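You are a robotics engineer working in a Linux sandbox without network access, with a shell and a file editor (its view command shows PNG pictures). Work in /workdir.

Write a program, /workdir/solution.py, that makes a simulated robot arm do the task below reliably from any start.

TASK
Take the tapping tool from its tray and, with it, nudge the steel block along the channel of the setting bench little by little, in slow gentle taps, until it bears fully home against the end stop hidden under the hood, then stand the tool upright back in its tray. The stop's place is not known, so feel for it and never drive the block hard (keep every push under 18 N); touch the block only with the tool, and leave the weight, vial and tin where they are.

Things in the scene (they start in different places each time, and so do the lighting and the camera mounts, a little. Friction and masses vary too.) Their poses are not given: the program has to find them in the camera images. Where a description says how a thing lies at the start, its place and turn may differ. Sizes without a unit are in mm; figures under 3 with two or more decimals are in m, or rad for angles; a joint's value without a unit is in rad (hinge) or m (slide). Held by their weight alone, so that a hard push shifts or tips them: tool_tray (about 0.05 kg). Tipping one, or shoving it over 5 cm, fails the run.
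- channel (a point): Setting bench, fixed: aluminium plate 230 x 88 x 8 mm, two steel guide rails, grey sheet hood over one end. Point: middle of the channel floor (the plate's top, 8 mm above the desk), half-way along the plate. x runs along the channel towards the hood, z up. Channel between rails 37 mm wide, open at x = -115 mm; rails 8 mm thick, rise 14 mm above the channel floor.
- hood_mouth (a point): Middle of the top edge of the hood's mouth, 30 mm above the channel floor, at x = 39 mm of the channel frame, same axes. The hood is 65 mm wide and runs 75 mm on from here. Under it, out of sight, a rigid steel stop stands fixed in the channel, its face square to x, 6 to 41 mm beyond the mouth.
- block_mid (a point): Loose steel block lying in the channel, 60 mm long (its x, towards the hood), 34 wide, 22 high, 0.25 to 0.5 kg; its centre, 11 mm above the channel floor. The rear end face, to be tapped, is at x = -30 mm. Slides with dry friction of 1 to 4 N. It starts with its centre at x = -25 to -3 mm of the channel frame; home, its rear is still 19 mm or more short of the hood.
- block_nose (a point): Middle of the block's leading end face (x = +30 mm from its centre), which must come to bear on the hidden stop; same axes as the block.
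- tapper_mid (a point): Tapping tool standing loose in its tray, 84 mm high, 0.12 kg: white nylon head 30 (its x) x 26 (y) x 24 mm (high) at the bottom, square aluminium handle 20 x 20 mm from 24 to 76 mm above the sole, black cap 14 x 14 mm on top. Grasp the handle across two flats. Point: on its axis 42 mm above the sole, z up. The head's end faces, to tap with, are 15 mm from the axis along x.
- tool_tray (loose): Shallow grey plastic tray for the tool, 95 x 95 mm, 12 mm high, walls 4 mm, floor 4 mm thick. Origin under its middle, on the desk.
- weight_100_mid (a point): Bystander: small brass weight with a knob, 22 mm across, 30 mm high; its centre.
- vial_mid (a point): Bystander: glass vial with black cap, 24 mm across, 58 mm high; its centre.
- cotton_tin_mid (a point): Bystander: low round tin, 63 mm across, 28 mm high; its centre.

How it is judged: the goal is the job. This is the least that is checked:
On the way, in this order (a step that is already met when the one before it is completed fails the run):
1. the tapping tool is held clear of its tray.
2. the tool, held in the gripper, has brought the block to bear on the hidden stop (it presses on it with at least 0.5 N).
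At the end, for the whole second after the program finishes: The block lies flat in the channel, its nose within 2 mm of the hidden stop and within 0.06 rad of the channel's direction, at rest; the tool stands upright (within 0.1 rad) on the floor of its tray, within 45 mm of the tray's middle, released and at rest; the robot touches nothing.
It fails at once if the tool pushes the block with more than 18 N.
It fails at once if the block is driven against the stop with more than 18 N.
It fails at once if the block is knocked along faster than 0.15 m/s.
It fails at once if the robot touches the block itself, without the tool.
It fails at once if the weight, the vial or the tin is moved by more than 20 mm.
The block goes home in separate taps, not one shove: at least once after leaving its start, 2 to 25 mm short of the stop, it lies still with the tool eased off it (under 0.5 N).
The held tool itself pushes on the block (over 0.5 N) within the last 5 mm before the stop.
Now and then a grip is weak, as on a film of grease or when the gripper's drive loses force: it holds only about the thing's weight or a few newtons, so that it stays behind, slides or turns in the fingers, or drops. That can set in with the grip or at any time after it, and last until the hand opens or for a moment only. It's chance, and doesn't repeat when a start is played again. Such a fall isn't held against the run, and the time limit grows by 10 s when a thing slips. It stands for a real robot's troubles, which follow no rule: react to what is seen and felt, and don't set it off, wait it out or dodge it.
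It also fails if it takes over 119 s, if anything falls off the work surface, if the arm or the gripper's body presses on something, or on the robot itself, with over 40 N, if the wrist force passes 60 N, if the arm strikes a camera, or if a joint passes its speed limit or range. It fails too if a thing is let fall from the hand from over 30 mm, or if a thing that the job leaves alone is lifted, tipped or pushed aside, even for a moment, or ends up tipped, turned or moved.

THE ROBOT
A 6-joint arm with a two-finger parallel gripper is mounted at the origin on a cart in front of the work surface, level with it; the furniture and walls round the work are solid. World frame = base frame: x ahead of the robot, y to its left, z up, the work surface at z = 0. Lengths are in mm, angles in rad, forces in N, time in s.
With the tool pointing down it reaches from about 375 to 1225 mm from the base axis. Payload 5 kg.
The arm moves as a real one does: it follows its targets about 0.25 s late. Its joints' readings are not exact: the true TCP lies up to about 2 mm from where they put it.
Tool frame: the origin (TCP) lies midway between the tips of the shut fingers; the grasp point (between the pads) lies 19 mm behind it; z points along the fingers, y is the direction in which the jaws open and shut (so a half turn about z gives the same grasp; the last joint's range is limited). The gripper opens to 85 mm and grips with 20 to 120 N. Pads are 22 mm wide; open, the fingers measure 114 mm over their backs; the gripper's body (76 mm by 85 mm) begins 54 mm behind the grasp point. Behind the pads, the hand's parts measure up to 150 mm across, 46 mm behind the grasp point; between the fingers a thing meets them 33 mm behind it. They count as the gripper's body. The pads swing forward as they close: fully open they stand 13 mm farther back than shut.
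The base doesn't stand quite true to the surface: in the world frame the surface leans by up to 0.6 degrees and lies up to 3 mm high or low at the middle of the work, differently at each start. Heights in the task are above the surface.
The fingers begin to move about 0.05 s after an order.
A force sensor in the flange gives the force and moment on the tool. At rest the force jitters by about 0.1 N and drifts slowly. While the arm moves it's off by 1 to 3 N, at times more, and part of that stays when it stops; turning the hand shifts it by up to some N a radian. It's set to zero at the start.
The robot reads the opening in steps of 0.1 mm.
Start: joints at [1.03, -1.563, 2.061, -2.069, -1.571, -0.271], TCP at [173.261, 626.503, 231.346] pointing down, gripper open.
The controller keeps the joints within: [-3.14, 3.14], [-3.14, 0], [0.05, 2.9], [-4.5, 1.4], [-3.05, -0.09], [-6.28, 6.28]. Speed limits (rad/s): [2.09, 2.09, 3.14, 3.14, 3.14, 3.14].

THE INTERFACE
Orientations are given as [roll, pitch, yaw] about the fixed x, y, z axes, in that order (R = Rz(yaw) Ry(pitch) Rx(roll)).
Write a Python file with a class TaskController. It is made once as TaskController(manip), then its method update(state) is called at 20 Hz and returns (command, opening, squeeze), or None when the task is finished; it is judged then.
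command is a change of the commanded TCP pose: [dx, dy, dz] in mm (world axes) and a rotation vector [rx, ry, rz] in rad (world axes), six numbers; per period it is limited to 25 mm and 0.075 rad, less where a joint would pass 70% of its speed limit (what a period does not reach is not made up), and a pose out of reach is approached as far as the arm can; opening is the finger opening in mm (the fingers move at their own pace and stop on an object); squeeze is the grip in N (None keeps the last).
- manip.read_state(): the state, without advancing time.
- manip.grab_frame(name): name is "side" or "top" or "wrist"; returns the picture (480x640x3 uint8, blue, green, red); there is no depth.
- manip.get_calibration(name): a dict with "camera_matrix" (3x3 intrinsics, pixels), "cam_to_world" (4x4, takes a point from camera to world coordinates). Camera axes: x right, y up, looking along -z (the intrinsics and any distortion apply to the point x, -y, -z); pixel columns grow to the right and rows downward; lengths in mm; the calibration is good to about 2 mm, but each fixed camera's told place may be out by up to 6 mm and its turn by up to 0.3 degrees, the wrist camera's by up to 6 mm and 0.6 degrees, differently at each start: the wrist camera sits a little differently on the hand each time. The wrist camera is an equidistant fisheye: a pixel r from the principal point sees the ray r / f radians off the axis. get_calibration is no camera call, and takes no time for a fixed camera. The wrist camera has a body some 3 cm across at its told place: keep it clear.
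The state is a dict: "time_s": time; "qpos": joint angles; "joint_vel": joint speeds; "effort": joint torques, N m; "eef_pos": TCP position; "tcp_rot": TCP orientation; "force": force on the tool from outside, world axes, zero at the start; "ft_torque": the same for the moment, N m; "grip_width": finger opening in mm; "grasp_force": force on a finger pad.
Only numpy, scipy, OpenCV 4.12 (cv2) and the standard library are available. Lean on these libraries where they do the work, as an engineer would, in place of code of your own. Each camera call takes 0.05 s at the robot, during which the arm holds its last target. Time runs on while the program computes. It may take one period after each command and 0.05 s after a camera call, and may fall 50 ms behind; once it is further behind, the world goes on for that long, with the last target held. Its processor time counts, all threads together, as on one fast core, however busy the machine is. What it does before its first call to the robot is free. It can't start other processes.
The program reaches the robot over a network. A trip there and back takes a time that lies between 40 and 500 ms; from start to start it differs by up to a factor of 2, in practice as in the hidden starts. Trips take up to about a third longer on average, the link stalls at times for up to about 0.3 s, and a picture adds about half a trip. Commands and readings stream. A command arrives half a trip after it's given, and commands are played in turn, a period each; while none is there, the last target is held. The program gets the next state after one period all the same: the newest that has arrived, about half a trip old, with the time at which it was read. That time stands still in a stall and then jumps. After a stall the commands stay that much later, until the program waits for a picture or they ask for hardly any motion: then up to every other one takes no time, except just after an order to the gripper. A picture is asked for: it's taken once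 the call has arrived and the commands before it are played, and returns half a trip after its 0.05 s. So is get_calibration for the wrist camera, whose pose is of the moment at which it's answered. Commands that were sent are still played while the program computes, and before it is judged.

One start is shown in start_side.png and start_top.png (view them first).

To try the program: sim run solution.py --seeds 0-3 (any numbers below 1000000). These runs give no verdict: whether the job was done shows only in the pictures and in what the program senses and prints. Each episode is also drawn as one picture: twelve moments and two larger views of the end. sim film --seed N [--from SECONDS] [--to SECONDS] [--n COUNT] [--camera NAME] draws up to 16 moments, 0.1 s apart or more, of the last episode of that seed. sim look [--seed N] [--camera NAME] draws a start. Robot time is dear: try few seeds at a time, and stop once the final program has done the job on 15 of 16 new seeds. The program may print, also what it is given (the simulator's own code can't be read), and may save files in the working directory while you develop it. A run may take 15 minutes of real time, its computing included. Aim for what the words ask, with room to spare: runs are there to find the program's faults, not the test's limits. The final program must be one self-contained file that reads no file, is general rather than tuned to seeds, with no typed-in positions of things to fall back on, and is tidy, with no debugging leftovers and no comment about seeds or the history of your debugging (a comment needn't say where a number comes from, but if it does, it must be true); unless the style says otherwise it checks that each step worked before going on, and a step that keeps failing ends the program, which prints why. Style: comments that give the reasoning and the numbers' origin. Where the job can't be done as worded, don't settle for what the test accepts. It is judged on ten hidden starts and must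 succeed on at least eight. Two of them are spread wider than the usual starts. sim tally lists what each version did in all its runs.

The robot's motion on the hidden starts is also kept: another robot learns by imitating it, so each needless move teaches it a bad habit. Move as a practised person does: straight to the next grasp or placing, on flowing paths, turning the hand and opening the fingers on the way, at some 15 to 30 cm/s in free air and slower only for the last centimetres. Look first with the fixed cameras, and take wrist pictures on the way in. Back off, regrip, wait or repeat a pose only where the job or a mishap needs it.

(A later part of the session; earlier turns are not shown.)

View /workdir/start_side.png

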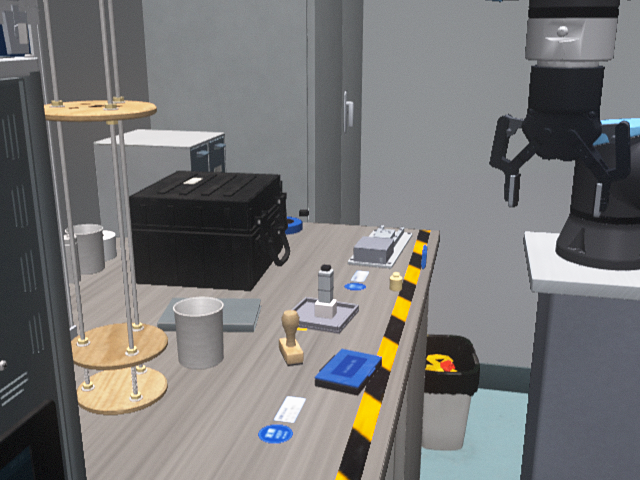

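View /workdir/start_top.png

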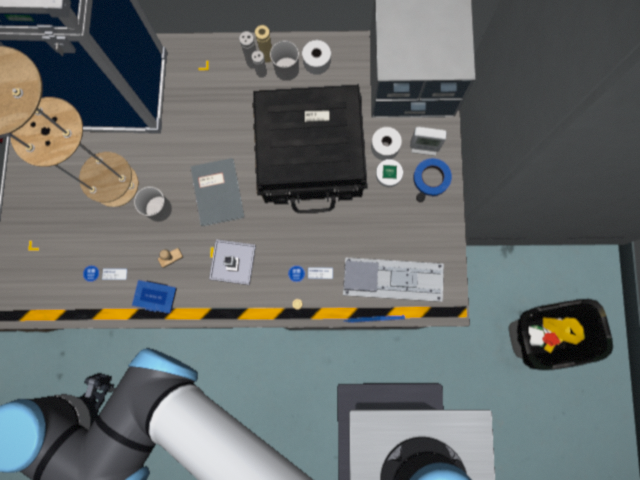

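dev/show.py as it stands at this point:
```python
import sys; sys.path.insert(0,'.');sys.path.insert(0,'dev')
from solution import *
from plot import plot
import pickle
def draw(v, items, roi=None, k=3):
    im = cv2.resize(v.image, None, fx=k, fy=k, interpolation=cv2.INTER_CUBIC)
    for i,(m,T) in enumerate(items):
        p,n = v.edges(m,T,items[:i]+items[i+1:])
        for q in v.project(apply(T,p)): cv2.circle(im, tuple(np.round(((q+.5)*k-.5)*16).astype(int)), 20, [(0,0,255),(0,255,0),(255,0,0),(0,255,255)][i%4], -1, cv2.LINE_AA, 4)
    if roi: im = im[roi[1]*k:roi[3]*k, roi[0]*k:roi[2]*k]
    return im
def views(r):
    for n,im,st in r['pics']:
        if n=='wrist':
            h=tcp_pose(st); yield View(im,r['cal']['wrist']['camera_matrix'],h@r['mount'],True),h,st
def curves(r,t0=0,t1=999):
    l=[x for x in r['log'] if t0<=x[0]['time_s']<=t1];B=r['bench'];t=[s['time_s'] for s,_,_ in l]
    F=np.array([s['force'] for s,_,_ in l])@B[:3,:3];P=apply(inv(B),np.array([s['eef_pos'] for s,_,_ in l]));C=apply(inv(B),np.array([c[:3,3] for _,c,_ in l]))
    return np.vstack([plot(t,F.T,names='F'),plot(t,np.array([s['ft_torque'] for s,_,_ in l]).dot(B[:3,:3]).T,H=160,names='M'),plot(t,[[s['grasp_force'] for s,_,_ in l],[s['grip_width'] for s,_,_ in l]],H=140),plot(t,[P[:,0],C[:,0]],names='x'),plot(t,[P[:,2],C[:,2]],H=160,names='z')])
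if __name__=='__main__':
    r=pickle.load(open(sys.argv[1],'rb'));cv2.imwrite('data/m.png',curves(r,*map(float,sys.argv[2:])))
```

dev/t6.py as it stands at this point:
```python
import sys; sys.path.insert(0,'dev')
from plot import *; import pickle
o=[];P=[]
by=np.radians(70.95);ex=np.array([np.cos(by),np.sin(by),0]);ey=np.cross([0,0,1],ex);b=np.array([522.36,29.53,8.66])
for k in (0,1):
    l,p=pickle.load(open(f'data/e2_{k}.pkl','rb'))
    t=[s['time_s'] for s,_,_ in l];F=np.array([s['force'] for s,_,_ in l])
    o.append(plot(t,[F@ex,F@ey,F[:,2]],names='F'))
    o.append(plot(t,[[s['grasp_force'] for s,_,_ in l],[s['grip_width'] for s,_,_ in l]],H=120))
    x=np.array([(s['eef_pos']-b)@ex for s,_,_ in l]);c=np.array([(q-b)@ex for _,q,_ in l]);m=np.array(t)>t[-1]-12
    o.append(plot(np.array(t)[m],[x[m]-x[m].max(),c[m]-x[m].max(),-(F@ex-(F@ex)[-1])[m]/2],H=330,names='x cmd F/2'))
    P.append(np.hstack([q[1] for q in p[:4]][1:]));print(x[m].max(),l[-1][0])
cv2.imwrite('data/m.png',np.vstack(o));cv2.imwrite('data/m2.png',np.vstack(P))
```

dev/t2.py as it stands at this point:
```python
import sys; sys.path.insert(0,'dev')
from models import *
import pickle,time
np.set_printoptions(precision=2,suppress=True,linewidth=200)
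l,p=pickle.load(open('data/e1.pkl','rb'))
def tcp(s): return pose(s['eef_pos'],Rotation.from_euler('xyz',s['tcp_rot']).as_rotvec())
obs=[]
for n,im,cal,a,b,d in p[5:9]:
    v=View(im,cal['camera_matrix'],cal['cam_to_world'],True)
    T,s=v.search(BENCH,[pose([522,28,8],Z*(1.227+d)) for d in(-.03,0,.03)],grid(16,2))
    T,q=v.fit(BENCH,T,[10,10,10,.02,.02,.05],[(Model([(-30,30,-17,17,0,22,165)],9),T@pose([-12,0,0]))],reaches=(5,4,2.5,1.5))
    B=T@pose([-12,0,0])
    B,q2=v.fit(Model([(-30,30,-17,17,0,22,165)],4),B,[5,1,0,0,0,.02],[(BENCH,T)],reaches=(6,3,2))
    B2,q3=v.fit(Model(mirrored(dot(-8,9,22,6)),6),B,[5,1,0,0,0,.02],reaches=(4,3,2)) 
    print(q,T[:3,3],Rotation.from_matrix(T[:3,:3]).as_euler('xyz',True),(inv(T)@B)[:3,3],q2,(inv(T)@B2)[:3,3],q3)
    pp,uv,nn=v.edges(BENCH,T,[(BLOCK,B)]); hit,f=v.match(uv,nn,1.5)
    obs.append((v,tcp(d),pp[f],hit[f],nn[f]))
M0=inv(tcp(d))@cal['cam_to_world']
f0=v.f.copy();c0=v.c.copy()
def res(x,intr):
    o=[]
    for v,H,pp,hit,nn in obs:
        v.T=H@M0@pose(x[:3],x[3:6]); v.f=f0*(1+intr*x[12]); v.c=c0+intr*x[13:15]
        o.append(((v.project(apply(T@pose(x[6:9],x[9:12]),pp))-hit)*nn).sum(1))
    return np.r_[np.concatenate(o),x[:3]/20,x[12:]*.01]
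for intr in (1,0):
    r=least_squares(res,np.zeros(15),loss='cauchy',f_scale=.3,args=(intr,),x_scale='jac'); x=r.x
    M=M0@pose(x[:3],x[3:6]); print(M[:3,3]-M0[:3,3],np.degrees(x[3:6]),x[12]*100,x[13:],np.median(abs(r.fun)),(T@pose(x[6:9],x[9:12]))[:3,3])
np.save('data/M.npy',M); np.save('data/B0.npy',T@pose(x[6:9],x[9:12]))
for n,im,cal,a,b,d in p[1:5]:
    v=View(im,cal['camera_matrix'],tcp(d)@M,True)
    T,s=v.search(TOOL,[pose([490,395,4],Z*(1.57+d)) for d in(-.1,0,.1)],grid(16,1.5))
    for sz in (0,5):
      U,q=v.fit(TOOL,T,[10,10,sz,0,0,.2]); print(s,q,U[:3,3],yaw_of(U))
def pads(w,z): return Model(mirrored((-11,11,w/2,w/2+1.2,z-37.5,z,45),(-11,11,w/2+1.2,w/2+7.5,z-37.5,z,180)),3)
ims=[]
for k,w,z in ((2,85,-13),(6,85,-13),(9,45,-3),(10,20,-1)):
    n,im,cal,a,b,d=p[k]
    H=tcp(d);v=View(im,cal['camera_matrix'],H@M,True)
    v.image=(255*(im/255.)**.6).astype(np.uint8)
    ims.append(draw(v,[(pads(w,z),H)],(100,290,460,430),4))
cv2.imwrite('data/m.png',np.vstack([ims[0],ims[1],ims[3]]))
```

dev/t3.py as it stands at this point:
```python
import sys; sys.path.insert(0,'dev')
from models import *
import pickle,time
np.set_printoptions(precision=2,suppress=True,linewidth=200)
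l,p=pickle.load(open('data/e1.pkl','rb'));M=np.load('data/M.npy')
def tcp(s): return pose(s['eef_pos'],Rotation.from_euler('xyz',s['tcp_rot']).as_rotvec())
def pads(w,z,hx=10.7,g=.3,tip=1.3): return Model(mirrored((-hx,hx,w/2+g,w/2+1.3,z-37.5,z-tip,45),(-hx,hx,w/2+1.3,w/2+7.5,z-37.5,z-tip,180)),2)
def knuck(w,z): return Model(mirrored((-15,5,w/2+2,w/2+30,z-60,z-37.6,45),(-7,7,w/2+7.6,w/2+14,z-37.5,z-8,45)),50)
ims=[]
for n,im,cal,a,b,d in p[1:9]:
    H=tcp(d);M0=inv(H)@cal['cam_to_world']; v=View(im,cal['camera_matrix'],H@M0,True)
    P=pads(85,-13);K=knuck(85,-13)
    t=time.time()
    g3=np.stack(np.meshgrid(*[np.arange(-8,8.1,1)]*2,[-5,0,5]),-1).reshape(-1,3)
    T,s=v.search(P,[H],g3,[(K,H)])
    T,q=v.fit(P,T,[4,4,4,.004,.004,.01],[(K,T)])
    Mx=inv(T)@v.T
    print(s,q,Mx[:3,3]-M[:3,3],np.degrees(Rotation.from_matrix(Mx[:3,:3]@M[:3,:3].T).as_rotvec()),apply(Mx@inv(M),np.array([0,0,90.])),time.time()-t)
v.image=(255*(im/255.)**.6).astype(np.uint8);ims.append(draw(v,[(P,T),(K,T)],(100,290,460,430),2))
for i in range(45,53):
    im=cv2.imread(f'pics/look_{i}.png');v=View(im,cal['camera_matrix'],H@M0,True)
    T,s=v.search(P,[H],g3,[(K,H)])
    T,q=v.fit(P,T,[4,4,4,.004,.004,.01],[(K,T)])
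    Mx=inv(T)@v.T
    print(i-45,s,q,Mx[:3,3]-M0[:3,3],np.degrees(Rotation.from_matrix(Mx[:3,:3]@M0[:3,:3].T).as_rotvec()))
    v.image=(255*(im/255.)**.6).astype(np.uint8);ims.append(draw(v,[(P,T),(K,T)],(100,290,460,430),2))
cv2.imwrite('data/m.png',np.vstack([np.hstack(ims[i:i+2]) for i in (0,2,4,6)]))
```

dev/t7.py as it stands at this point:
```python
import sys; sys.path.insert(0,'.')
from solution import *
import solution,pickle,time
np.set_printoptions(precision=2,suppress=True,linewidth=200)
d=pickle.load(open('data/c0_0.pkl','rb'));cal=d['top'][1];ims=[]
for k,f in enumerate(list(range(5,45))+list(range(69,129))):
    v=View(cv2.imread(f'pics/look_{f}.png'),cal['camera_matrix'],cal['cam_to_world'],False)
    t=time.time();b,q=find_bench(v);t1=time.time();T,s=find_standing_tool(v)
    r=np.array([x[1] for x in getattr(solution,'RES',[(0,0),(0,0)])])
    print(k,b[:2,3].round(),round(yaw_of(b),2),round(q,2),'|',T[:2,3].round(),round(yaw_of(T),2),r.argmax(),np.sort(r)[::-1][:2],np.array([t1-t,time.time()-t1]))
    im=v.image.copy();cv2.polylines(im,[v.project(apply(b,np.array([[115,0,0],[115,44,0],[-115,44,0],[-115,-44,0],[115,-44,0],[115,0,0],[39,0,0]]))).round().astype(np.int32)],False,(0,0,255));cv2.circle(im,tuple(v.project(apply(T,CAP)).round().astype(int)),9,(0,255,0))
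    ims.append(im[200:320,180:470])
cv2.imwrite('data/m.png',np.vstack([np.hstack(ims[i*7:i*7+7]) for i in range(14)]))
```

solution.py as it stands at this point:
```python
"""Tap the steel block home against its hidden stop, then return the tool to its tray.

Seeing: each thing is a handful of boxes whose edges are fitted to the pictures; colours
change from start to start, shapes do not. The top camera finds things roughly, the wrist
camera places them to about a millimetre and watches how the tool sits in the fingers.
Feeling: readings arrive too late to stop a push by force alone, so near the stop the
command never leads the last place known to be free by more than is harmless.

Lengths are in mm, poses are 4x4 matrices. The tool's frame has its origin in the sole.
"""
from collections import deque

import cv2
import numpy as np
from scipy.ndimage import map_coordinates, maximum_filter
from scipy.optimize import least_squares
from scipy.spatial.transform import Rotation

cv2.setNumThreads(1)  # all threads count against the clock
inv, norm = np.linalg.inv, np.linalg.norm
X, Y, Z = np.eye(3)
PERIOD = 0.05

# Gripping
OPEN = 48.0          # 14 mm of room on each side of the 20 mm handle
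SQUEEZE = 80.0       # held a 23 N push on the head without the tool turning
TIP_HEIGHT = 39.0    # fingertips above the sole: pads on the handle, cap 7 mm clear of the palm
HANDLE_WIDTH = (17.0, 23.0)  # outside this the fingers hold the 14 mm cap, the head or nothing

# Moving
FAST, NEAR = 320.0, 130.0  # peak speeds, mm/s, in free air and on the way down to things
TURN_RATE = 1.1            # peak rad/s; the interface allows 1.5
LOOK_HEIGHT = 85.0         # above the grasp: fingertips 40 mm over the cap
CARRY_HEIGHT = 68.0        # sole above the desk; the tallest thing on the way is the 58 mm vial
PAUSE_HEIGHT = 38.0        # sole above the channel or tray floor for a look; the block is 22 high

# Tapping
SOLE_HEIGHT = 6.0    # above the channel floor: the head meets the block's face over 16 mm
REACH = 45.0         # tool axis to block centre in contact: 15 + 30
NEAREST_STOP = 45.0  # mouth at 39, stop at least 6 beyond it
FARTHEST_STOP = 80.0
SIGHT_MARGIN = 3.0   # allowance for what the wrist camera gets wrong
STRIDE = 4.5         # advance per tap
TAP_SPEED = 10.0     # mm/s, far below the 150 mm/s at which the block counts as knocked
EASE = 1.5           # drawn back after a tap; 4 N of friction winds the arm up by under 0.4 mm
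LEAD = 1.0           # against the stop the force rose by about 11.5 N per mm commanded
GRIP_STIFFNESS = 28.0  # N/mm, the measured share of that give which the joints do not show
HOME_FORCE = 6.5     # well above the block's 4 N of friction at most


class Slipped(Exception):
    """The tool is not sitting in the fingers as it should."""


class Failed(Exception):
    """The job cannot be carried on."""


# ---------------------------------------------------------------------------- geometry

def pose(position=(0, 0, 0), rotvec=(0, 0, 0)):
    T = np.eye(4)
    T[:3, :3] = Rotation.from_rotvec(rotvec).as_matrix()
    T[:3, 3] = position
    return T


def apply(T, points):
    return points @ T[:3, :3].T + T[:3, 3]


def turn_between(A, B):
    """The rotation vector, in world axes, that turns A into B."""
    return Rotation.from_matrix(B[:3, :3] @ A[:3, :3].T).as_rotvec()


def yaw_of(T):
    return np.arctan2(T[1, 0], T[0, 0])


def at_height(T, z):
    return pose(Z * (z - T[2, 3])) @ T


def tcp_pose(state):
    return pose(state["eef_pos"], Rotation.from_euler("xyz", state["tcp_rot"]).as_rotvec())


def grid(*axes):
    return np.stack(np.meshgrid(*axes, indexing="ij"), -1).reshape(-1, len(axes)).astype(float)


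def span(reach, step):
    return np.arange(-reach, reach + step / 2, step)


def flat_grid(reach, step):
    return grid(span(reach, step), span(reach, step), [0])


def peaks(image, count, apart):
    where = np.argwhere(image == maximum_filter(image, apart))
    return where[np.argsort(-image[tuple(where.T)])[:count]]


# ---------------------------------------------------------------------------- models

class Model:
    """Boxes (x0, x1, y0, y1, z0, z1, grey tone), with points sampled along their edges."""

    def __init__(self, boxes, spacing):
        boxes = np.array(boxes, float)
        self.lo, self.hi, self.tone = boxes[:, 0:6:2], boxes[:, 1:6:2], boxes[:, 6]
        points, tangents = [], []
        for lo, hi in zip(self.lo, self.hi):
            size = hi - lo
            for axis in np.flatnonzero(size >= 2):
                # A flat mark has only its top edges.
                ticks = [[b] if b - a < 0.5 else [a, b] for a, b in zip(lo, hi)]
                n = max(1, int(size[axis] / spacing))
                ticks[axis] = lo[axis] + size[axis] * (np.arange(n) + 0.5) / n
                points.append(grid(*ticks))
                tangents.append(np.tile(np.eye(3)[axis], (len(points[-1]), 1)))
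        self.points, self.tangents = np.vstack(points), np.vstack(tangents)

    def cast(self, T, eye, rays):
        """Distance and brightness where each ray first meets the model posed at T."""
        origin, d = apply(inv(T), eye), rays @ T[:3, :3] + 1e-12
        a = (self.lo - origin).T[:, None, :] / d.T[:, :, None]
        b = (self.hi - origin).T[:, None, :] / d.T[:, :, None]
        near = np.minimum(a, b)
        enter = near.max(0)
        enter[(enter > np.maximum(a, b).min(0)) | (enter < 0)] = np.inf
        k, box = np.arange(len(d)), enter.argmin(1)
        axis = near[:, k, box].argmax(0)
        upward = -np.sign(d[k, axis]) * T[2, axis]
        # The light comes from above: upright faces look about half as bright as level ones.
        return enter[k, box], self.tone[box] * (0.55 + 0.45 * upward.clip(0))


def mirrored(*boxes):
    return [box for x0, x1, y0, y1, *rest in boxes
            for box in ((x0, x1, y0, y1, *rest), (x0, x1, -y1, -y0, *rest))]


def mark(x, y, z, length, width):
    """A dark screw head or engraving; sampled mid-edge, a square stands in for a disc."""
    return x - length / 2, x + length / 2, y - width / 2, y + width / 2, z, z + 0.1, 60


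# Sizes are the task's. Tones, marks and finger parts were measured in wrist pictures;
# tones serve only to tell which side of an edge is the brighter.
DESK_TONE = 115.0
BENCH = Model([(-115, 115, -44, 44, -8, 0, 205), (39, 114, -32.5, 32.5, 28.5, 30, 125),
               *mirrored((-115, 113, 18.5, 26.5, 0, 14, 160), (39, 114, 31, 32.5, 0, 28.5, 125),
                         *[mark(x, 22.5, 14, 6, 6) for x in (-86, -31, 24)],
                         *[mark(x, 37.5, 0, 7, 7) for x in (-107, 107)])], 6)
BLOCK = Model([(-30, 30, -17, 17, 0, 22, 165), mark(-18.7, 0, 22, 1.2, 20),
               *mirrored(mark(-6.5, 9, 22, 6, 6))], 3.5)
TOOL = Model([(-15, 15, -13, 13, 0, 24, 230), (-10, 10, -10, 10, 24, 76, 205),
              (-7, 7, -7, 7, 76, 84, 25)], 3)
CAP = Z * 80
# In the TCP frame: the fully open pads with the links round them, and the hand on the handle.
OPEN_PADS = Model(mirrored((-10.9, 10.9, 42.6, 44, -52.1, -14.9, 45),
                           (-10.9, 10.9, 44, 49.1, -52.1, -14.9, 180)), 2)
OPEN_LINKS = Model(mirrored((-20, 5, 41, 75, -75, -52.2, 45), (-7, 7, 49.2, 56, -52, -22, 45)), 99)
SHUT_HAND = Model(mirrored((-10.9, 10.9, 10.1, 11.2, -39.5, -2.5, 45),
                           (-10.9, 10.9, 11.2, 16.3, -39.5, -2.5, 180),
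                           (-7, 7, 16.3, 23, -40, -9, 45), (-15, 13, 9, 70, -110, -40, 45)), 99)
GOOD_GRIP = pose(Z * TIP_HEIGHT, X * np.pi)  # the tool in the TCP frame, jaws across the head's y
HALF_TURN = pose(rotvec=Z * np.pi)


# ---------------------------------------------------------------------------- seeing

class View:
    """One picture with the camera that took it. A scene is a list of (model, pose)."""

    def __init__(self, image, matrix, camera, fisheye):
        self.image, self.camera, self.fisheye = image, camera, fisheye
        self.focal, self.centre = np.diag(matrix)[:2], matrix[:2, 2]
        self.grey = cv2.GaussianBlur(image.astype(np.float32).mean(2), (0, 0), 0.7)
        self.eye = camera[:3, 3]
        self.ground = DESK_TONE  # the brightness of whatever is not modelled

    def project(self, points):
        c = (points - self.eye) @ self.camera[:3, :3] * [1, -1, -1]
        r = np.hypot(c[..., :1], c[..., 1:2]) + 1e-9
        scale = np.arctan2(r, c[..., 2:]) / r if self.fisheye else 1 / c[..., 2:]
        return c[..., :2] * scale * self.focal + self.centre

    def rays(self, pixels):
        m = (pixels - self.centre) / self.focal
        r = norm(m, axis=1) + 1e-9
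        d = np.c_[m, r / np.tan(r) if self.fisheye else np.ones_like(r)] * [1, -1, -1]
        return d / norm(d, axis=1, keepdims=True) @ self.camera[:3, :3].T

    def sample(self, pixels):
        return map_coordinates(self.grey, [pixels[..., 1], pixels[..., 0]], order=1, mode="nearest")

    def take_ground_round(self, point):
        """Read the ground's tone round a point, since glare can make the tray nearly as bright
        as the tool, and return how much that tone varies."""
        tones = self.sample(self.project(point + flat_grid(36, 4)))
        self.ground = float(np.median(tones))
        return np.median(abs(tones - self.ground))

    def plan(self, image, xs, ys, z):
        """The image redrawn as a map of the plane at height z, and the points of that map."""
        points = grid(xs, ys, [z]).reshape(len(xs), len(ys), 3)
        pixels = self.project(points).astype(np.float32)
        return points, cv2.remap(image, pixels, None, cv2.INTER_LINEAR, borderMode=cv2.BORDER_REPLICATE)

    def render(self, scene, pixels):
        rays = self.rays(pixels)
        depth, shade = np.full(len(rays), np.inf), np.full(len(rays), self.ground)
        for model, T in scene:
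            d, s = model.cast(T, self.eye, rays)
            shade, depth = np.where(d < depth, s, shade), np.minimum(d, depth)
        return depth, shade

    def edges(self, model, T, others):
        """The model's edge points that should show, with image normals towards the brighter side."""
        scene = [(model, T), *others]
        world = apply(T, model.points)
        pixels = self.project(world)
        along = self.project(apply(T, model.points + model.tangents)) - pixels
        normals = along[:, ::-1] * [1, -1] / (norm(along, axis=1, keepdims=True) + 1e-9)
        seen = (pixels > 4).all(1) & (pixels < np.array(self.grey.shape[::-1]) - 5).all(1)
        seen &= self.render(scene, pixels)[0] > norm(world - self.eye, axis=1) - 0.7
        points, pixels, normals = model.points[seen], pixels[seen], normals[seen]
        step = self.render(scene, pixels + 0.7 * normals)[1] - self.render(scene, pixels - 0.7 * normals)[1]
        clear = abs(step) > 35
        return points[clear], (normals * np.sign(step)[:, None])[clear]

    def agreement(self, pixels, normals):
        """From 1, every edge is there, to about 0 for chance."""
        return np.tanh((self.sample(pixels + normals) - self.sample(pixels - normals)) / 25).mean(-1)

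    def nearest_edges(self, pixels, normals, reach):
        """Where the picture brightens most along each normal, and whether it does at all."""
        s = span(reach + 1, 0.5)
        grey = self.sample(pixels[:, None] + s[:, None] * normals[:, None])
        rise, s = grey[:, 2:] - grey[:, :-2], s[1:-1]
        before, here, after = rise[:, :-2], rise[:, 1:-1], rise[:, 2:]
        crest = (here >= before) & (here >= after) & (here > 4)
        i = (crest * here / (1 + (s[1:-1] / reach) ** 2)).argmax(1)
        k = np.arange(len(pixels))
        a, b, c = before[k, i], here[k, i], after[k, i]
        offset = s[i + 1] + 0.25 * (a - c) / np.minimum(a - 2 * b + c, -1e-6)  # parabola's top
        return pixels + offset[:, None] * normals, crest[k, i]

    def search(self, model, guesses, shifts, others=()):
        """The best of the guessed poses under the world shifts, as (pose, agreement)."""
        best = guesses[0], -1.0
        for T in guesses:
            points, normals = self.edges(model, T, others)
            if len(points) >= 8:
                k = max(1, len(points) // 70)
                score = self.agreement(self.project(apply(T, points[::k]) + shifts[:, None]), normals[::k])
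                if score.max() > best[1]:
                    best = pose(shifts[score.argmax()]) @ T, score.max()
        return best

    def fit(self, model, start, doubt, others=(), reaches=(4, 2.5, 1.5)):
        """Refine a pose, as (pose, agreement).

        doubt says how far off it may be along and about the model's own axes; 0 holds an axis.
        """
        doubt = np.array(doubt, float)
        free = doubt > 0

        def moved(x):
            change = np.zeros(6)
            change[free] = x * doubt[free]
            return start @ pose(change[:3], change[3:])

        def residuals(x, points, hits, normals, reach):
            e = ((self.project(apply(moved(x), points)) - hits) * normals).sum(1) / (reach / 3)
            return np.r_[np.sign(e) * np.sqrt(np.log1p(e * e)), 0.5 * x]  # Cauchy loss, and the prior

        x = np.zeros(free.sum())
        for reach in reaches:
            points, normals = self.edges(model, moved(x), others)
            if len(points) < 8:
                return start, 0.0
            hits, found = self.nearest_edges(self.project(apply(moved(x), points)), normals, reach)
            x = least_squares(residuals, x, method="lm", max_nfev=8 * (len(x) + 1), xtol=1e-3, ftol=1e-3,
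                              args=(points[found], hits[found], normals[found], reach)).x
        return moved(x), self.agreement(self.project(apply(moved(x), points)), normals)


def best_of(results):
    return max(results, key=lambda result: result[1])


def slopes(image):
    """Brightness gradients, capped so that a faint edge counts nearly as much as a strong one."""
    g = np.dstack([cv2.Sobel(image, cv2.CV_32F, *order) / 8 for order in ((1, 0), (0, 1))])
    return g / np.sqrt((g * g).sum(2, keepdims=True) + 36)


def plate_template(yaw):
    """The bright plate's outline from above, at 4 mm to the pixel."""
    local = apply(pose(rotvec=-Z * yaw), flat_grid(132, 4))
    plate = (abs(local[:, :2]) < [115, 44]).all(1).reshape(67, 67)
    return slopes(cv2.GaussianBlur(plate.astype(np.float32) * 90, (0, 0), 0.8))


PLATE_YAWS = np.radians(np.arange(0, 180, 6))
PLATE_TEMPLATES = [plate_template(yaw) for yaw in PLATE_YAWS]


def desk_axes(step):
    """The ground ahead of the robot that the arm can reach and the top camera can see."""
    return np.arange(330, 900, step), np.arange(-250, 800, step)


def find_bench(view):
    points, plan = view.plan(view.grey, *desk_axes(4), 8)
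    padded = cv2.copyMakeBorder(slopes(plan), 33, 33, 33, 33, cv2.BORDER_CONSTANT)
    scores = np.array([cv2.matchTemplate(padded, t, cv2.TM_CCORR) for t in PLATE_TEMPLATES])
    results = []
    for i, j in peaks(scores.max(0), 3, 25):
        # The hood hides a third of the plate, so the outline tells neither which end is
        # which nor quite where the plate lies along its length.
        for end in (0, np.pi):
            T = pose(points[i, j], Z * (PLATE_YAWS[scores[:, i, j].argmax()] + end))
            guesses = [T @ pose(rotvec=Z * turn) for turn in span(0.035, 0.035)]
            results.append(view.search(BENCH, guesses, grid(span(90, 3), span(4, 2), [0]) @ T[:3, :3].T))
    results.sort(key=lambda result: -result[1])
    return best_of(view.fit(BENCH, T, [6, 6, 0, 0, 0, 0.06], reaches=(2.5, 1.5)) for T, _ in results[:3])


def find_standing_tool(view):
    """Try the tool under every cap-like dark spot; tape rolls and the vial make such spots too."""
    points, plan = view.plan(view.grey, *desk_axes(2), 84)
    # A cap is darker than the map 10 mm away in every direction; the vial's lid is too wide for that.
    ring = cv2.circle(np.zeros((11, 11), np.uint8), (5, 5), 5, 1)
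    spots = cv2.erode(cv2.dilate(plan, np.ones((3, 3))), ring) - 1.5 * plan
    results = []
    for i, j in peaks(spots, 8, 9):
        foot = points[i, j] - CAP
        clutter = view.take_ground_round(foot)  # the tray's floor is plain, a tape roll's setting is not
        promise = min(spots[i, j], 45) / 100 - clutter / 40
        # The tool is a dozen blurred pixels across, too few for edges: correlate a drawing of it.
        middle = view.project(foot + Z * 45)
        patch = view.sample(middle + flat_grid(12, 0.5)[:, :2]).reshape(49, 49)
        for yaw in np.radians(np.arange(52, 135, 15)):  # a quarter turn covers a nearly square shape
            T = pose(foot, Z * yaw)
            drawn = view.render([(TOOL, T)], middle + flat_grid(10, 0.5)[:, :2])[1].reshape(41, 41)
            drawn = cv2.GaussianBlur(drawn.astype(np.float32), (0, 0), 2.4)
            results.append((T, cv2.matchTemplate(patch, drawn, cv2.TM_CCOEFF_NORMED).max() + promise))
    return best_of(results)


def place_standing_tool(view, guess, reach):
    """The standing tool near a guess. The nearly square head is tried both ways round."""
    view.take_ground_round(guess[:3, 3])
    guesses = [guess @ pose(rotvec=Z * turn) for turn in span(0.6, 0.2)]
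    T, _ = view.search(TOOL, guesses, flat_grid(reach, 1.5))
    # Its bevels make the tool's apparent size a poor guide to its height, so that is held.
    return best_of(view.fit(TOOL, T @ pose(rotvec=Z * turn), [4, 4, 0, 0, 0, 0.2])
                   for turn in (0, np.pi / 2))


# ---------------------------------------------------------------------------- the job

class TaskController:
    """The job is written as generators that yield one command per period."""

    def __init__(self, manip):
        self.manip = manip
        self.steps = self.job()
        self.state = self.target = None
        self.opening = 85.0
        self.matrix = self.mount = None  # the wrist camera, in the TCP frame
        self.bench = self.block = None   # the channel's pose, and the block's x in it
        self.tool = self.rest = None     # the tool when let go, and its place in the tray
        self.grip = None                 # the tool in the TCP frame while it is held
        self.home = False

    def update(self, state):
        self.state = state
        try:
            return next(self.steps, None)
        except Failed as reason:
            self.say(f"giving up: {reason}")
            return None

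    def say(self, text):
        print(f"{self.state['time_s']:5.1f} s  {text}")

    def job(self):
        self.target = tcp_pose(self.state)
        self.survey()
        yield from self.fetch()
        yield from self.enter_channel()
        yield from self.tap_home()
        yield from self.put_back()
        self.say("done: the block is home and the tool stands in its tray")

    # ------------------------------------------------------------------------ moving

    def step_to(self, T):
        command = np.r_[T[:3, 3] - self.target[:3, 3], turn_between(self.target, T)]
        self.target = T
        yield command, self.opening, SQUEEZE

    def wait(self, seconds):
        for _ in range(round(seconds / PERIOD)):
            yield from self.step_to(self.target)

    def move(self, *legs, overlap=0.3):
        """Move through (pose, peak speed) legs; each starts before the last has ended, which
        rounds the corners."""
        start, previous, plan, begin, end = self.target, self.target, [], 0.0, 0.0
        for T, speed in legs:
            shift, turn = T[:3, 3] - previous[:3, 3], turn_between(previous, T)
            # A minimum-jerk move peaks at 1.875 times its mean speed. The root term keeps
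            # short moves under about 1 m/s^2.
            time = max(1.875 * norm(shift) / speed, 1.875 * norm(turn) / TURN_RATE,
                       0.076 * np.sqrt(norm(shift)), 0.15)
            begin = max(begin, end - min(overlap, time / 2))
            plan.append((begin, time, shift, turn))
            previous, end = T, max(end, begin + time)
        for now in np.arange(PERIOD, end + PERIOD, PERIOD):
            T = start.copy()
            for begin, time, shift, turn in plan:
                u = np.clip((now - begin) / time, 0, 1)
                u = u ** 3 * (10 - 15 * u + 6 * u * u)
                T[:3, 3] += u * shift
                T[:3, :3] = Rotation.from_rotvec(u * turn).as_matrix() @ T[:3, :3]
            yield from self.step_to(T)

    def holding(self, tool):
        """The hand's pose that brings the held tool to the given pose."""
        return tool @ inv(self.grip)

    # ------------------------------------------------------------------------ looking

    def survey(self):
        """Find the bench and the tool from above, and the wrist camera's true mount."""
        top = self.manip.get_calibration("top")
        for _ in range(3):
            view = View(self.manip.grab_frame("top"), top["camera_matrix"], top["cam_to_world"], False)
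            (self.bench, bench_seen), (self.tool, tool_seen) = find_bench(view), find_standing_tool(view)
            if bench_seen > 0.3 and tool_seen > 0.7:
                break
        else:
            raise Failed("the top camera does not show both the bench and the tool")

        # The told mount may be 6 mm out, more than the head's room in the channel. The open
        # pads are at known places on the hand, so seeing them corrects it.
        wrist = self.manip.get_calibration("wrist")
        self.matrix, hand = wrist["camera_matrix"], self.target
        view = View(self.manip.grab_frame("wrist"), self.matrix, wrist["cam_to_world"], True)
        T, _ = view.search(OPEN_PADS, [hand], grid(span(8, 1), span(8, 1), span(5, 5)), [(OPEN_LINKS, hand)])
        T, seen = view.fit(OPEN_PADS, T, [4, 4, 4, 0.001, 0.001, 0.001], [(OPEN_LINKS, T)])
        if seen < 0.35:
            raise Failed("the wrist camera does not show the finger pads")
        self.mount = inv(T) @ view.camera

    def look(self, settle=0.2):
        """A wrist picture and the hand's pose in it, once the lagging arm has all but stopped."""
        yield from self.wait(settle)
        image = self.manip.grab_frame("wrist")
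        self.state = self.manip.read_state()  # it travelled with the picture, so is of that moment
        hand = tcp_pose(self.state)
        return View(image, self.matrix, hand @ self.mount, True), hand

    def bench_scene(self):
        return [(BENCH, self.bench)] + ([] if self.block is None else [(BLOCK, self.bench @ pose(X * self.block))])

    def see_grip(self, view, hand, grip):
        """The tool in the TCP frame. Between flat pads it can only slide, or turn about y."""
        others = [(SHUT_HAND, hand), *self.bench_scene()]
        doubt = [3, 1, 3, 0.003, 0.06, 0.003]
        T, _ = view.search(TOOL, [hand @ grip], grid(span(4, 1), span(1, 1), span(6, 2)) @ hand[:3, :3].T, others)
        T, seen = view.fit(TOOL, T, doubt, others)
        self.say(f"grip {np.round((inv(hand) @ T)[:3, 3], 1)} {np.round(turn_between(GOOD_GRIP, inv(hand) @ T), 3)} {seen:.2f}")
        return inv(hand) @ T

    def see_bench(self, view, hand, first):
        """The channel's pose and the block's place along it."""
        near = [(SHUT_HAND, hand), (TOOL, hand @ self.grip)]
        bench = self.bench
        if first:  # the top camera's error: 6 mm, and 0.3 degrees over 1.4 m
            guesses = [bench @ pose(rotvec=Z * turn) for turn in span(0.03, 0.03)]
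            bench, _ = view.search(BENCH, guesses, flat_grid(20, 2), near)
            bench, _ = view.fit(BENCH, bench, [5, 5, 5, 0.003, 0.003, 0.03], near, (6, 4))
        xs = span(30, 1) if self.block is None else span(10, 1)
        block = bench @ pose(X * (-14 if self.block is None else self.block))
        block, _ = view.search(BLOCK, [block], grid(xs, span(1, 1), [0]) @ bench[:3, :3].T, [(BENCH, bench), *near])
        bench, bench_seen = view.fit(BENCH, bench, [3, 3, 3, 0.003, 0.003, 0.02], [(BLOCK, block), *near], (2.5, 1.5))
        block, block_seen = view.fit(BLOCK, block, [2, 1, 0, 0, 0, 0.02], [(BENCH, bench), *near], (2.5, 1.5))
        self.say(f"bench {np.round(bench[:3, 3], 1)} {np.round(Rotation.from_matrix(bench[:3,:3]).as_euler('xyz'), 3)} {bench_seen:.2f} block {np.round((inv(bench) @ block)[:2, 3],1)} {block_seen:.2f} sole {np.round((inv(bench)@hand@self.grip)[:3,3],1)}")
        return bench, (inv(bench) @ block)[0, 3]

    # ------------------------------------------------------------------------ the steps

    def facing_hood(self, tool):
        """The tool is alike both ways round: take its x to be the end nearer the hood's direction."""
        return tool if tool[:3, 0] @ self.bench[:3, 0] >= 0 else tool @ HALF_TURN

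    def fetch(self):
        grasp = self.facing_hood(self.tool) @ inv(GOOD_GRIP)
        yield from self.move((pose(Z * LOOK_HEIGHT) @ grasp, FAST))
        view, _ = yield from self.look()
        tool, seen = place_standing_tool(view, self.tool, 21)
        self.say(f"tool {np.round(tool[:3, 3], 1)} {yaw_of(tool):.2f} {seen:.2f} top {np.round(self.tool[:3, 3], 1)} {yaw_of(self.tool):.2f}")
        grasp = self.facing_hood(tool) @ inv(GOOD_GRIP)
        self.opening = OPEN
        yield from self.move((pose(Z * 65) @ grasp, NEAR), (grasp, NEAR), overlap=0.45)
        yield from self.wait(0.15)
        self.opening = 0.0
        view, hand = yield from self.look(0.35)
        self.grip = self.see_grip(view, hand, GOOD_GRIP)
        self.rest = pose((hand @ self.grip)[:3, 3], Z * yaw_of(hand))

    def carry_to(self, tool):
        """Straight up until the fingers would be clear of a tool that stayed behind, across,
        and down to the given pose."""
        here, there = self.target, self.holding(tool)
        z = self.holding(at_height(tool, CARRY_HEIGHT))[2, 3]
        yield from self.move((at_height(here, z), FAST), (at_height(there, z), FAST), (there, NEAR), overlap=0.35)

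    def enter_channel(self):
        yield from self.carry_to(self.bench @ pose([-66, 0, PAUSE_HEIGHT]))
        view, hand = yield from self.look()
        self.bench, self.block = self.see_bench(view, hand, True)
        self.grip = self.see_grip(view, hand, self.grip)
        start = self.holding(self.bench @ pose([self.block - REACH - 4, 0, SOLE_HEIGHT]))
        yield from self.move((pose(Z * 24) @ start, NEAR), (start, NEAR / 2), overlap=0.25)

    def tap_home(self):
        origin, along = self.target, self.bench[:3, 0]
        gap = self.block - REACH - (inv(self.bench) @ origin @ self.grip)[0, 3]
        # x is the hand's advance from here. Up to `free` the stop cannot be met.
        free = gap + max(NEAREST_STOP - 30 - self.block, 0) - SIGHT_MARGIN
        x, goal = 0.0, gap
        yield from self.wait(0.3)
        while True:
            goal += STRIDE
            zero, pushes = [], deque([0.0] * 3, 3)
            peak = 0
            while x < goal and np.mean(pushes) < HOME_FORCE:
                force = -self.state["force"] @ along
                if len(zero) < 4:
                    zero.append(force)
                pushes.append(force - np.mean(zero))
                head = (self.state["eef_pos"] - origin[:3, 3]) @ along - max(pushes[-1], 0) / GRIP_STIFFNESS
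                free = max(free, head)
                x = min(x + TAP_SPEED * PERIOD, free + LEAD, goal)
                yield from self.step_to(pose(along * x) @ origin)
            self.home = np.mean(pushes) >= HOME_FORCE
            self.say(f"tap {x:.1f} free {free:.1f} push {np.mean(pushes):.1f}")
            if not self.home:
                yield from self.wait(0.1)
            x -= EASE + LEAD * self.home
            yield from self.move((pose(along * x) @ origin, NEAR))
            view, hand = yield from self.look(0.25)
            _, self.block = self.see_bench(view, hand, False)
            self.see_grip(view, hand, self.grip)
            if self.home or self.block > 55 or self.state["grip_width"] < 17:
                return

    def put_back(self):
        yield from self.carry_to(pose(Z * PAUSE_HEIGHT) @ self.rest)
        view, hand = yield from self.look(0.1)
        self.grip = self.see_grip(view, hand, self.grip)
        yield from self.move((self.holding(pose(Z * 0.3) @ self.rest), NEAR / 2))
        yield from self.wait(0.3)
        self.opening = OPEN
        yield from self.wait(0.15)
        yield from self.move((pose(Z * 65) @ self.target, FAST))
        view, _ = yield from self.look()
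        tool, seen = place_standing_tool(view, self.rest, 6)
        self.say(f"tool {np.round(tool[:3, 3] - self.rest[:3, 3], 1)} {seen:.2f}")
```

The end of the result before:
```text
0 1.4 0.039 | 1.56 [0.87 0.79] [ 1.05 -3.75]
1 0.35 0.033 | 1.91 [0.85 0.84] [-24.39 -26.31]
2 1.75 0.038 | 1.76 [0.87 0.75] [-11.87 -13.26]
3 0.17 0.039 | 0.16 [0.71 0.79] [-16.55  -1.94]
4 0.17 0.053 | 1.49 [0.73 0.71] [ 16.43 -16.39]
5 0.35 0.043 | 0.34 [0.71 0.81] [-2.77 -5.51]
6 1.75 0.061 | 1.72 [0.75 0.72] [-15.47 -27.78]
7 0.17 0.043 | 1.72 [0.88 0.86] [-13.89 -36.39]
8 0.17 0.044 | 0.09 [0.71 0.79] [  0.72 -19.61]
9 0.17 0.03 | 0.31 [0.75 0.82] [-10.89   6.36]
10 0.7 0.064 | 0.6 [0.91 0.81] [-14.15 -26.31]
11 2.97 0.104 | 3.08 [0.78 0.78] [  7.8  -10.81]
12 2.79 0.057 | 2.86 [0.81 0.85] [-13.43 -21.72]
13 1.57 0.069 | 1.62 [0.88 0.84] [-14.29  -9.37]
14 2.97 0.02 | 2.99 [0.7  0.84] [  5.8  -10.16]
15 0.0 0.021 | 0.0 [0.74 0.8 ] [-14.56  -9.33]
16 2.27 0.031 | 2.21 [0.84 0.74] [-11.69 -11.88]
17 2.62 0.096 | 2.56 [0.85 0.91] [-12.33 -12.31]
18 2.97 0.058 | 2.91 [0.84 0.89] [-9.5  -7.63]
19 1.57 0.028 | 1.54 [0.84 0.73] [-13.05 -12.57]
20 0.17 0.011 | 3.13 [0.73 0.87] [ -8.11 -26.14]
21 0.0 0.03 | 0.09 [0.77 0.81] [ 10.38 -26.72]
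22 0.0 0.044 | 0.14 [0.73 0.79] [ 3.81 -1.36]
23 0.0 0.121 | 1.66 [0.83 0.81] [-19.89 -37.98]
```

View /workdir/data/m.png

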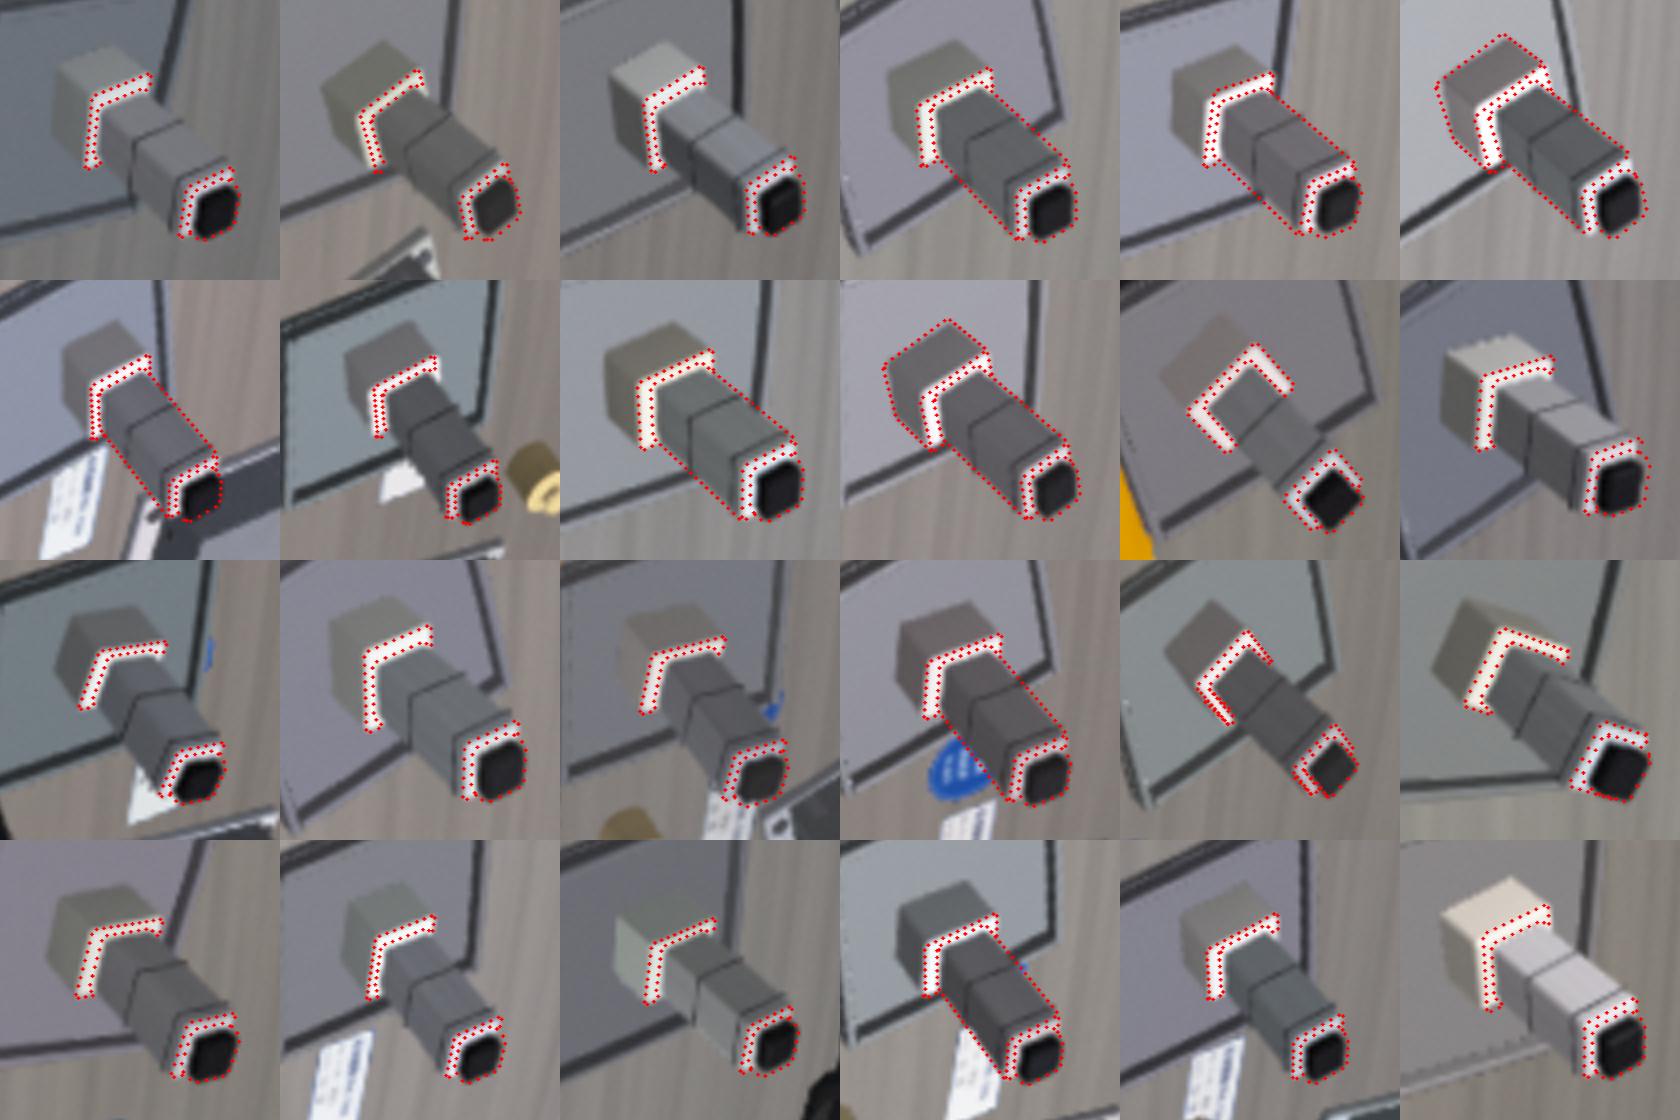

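```bash
cd /workdir; python3 - <<'E'
s=open('solution.py').read()
def rep(a,b):
    global s
    assert a in s,a
    s=s.replace(a,b)
rep('''TOOL = Model([(-15, 15, -13, 13, 0, 24, 230), (-10, 10, -10, 10, 24, 76, 205),
              (-7, 7, -7, 7, 76, 84, 25)], 3)''','''# The tool's parts have rounded edges, so they are drawn a little short; two dark rings gird the handle.
TOOL = Model([(-15, 15, -13, 13, 0.7, 23.5, 230), (-10, 10, -10, 10, 25, 76, 205),
              (-6.8, 6.8, -6.8, 6.8, 78.2, 84, 25),
              *[(-10.1, 10.1, -10.1, 10.1, z - 0.6, z + 0.6, 60) for z in (46, 70.8)]], 3)''')
a=s.index('def find_standing_tool');b=s.index('def place_standing_tool')
s=s[:a]+'''def match_drawing(view, foot, degrees):
    """The best of the given turns for a tool standing at foot, as (pose, correlation).

    From the top camera it is a dozen blurred pixels across, too few for edges.
    """
    middle = view.project(foot + Z * 45)
    patch = view.sample(middle + flat_grid(12, 0.5)[:, :2]).reshape(49, 49)
    results = []
    for yaw in np.radians(degrees):
        T = pose(foot, Z * yaw)
        drawn = view.render([(TOOL, T)], middle + flat_grid(10, 0.5)[:, :2])[1].reshape(41, 41)
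        drawn = cv2.GaussianBlur(drawn.astype(np.float32), (0, 0), 2.4)
        results.append((T, cv2.matchTemplate(patch, drawn, cv2.TM_CCOEFF_NORMED).max()))
    return best_of(results)


def find_standing_tool(view):
    """Try the tool under every cap-like dark spot; tape rolls and the vial make such spots too."""
    points, plan = view.plan(view.grey, *desk_axes(2), 84)
    # A cap is darker than the map 10 mm away in every direction; the vial's lid is too wide for that.
    ring = cv2.circle(np.zeros((11, 11), np.uint8), (5, 5), 5, 1)
    spots = cv2.erode(cv2.dilate(plan, np.ones((3, 3))), ring) - 1.5 * plan
    results = []
    for i, j in peaks(spots, 8, 9):
        foot = points[i, j] - CAP
        clutter = view.take_ground_round(foot)  # the tray's floor is plain, a tape roll's setting is not
        _, likeness = match_drawing(view, foot, range(0, 180, 36))
        results.append((foot, likeness + min(spots[i, j], 45) / 100 - clutter / 40))
    foot, _ = best_of(results)
    view.take_ground_round(foot)
    return match_drawing(view, foot, range(0, 180, 10))


'''+s[b:]
rep("tool_seen > 0.7","tool_seen > 0.6")
rep('''    return best_of(view.fit(TOOL, T @ pose(rotvec=Z * turn), [4, 4, 0, 0, 0, 0.2])
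                   for turn in (0, np.pi / 2))''','''    same, other = (view.fit(TOOL, T @ pose(rotvec=Z * turn), [4, 4, 0, 0, 0, 0.2]) for turn in (0, np.pi / 2))
    print(same[1],other[1])
    return other if other[1] > same[1] + 0.03 else same''')
rep("def see_grip(self, view, hand, grip):","def see_grip(self, view, hand, grip, turn=0.06):")
rep("doubt = [3, 1, 3, 0.003, 0.06, 0.003]","doubt = [3, 1, 3, 0.003, turn, 0.003]")
rep("self.see_grip(view, hand, GOOD_GRIP)","self.see_grip(view, hand, GOOD_GRIP, 0.002)")
rep('''        yield from self.wait(0.15)
        self.opening = 0.0''','''        yield from self.wait(0.3)
        self.opening = 0.0''')
rep("def look(self, settle=0.2)","def look(self, settle=0.4)")
rep("CARRY_HEIGHT = 68.0 ","CARRY_HEIGHT = 78.0 ")
rep("return tool if tool[:3, 0] @ self.bench[:3, 0] >= 0","return tool if tool[:3, 0] @ (self.bench[:3, 0] - 0.3 * X) >= 0")
open('solution.py','w').write(s)
E
cat > dev/t11.py <<'E'
import sys; sys.path.insert(0,'dev')
from show import *
np.set_printoptions(precision=2,suppress=True,linewidth=200)
r=pickle.load(open('data/r_215010768.pkl','rb'));V=list(views(r))
c=TaskController(None);c.bench=r['bench'];c.block=None
v,h,c.state=V[2];g=c.see_grip(v,h,GOOD_GRIP,.002);o=[draw(v,[(TOOL,h@g),(SHUT_HAND,h)],(200,230,350,430),4)]
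for v,h,c.state in V[3:-1]: c.see_grip(v,h,g)
for k in (0,):
    l,p=pickle.load(open(f'data/e2_{k}.pkl','rb'));c.bench=np.load('data/B0.npy');g=GOOD_GRIP
    for i,(n,im,cal,a,b,d) in enumerate(p):
        h=tcp_pose(d);v=View(im,cal['camera_matrix'],h@np.load('data/M.npy'),True);g=c.see_grip(v,h,g,.06 if i else .002)
        if i<2:o.append(draw(v,[(TOOL,h@g),(SHUT_HAND,h)],(200,230,350,430),4))
cv2.imwrite('data/m.png',np.hstack(o))
print(place_standing_tool(V[1][0],pose([488,410,4],Z*.35),21))
E
python3 dev/t11.py; python3 dev/t7.py | awk '{print $(NF-6),$(NF-7),$(NF-8),$(NF-9)}' | head -3;  python3 dev/t7.py > data/o.txt; python3 - <<'E'
import re,numpy as np
R=np.array([[float(x) for x in re.findall(r'-?\d+\.?\d*',l)] for l in open('/workdir/data/o.txt')]);np.set_printoptions(precision=2,suppress=True,linewidth=200)
print(R.min(0),R.max(0),sep='\n')
E
python3 dev/t11.py >/dev/null
```

View /workdir/data/m.png

```text
  9.2 s  grip [-0.1 -0.8 41.8] [ 0.  0. -0.] 0.82
 13.2 s  grip [-0.6 -0.6 41.8] [ 0.01 -0.   -0.  ] 0.85
 16.5 s  grip [-0.1 -0.5 41.4] [ 0. -0. -0.] 0.69
 18.2 s  grip [-0.3 -0.6 42.2] [ 0.    0.   -0.01] 0.70
 20.0 s  grip [-0.1 -0.6 41.4] [ 0. -0. -0.] 0.70
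 21.8 s  grip [-0.1 -0.5 41.3] [ 0. -0. -0.] 0.70
 23.5 s  grip [-0.3 -0.6 42.2] [ 0.    0.   -0.01] 0.71
 26.0 s  grip [-0.4 -0.6 42.5] [-0.    0.01 -0.01] 0.72
 31.1 s  grip [-0.2 -0.5 41.6] [ 0. -0. -0.] 0.71
 36.0 s  grip [-0.3 -0.5 41.6] [ 0. -0. -0.] 0.71
 39.3 s  grip [-0.2 -0.5 41.5] [ 0. -0. -0.] 0.71
 43.1 s  grip [-0.1 -0.8 42. ] [ 0.01  0.   -0.  ] 0.81
 43.1 s  grip [ 0.   0.4 37.2] [0. 0. 0.] 0.91
 43.1 s  grip [-0.1  0.  37.7] [0.01 0.   0.01] 0.89
 43.1 s  grip [-0.3  0.  37.4] [ 0.01 -0.    0.01] 0.86
 43.1 s  grip [-0.1  0.  37.5] [0.01 0.   0.01] 0.75
 43.1 s  grip [-0.1  0.  37.5] [0.01 0.   0.01] 0.75
0.777433 0.67261964
(array([[  0.96,  -0.28,   0.  , 494.48],
       [  0.28,   0.96,   0.  , 401.03],
       [  0.  ,   0.  ,   1.  ,   4.  ],
       [  0.  ,   0.  ,   0.  ,   1.  ]]), np.float32(0.777433))
396.] [490. | 0.65
428.] [516. | 0.58
442.] [508. | 0.57
[  0.   431.    14.     1.22   0.36 412.   274.     0.     0.     0.     0.     0.2    0.08]
[ 99.   575.   248.     1.91   0.65 558.   498.     2.97   0.     0.     0.     0.26   0.11]
```

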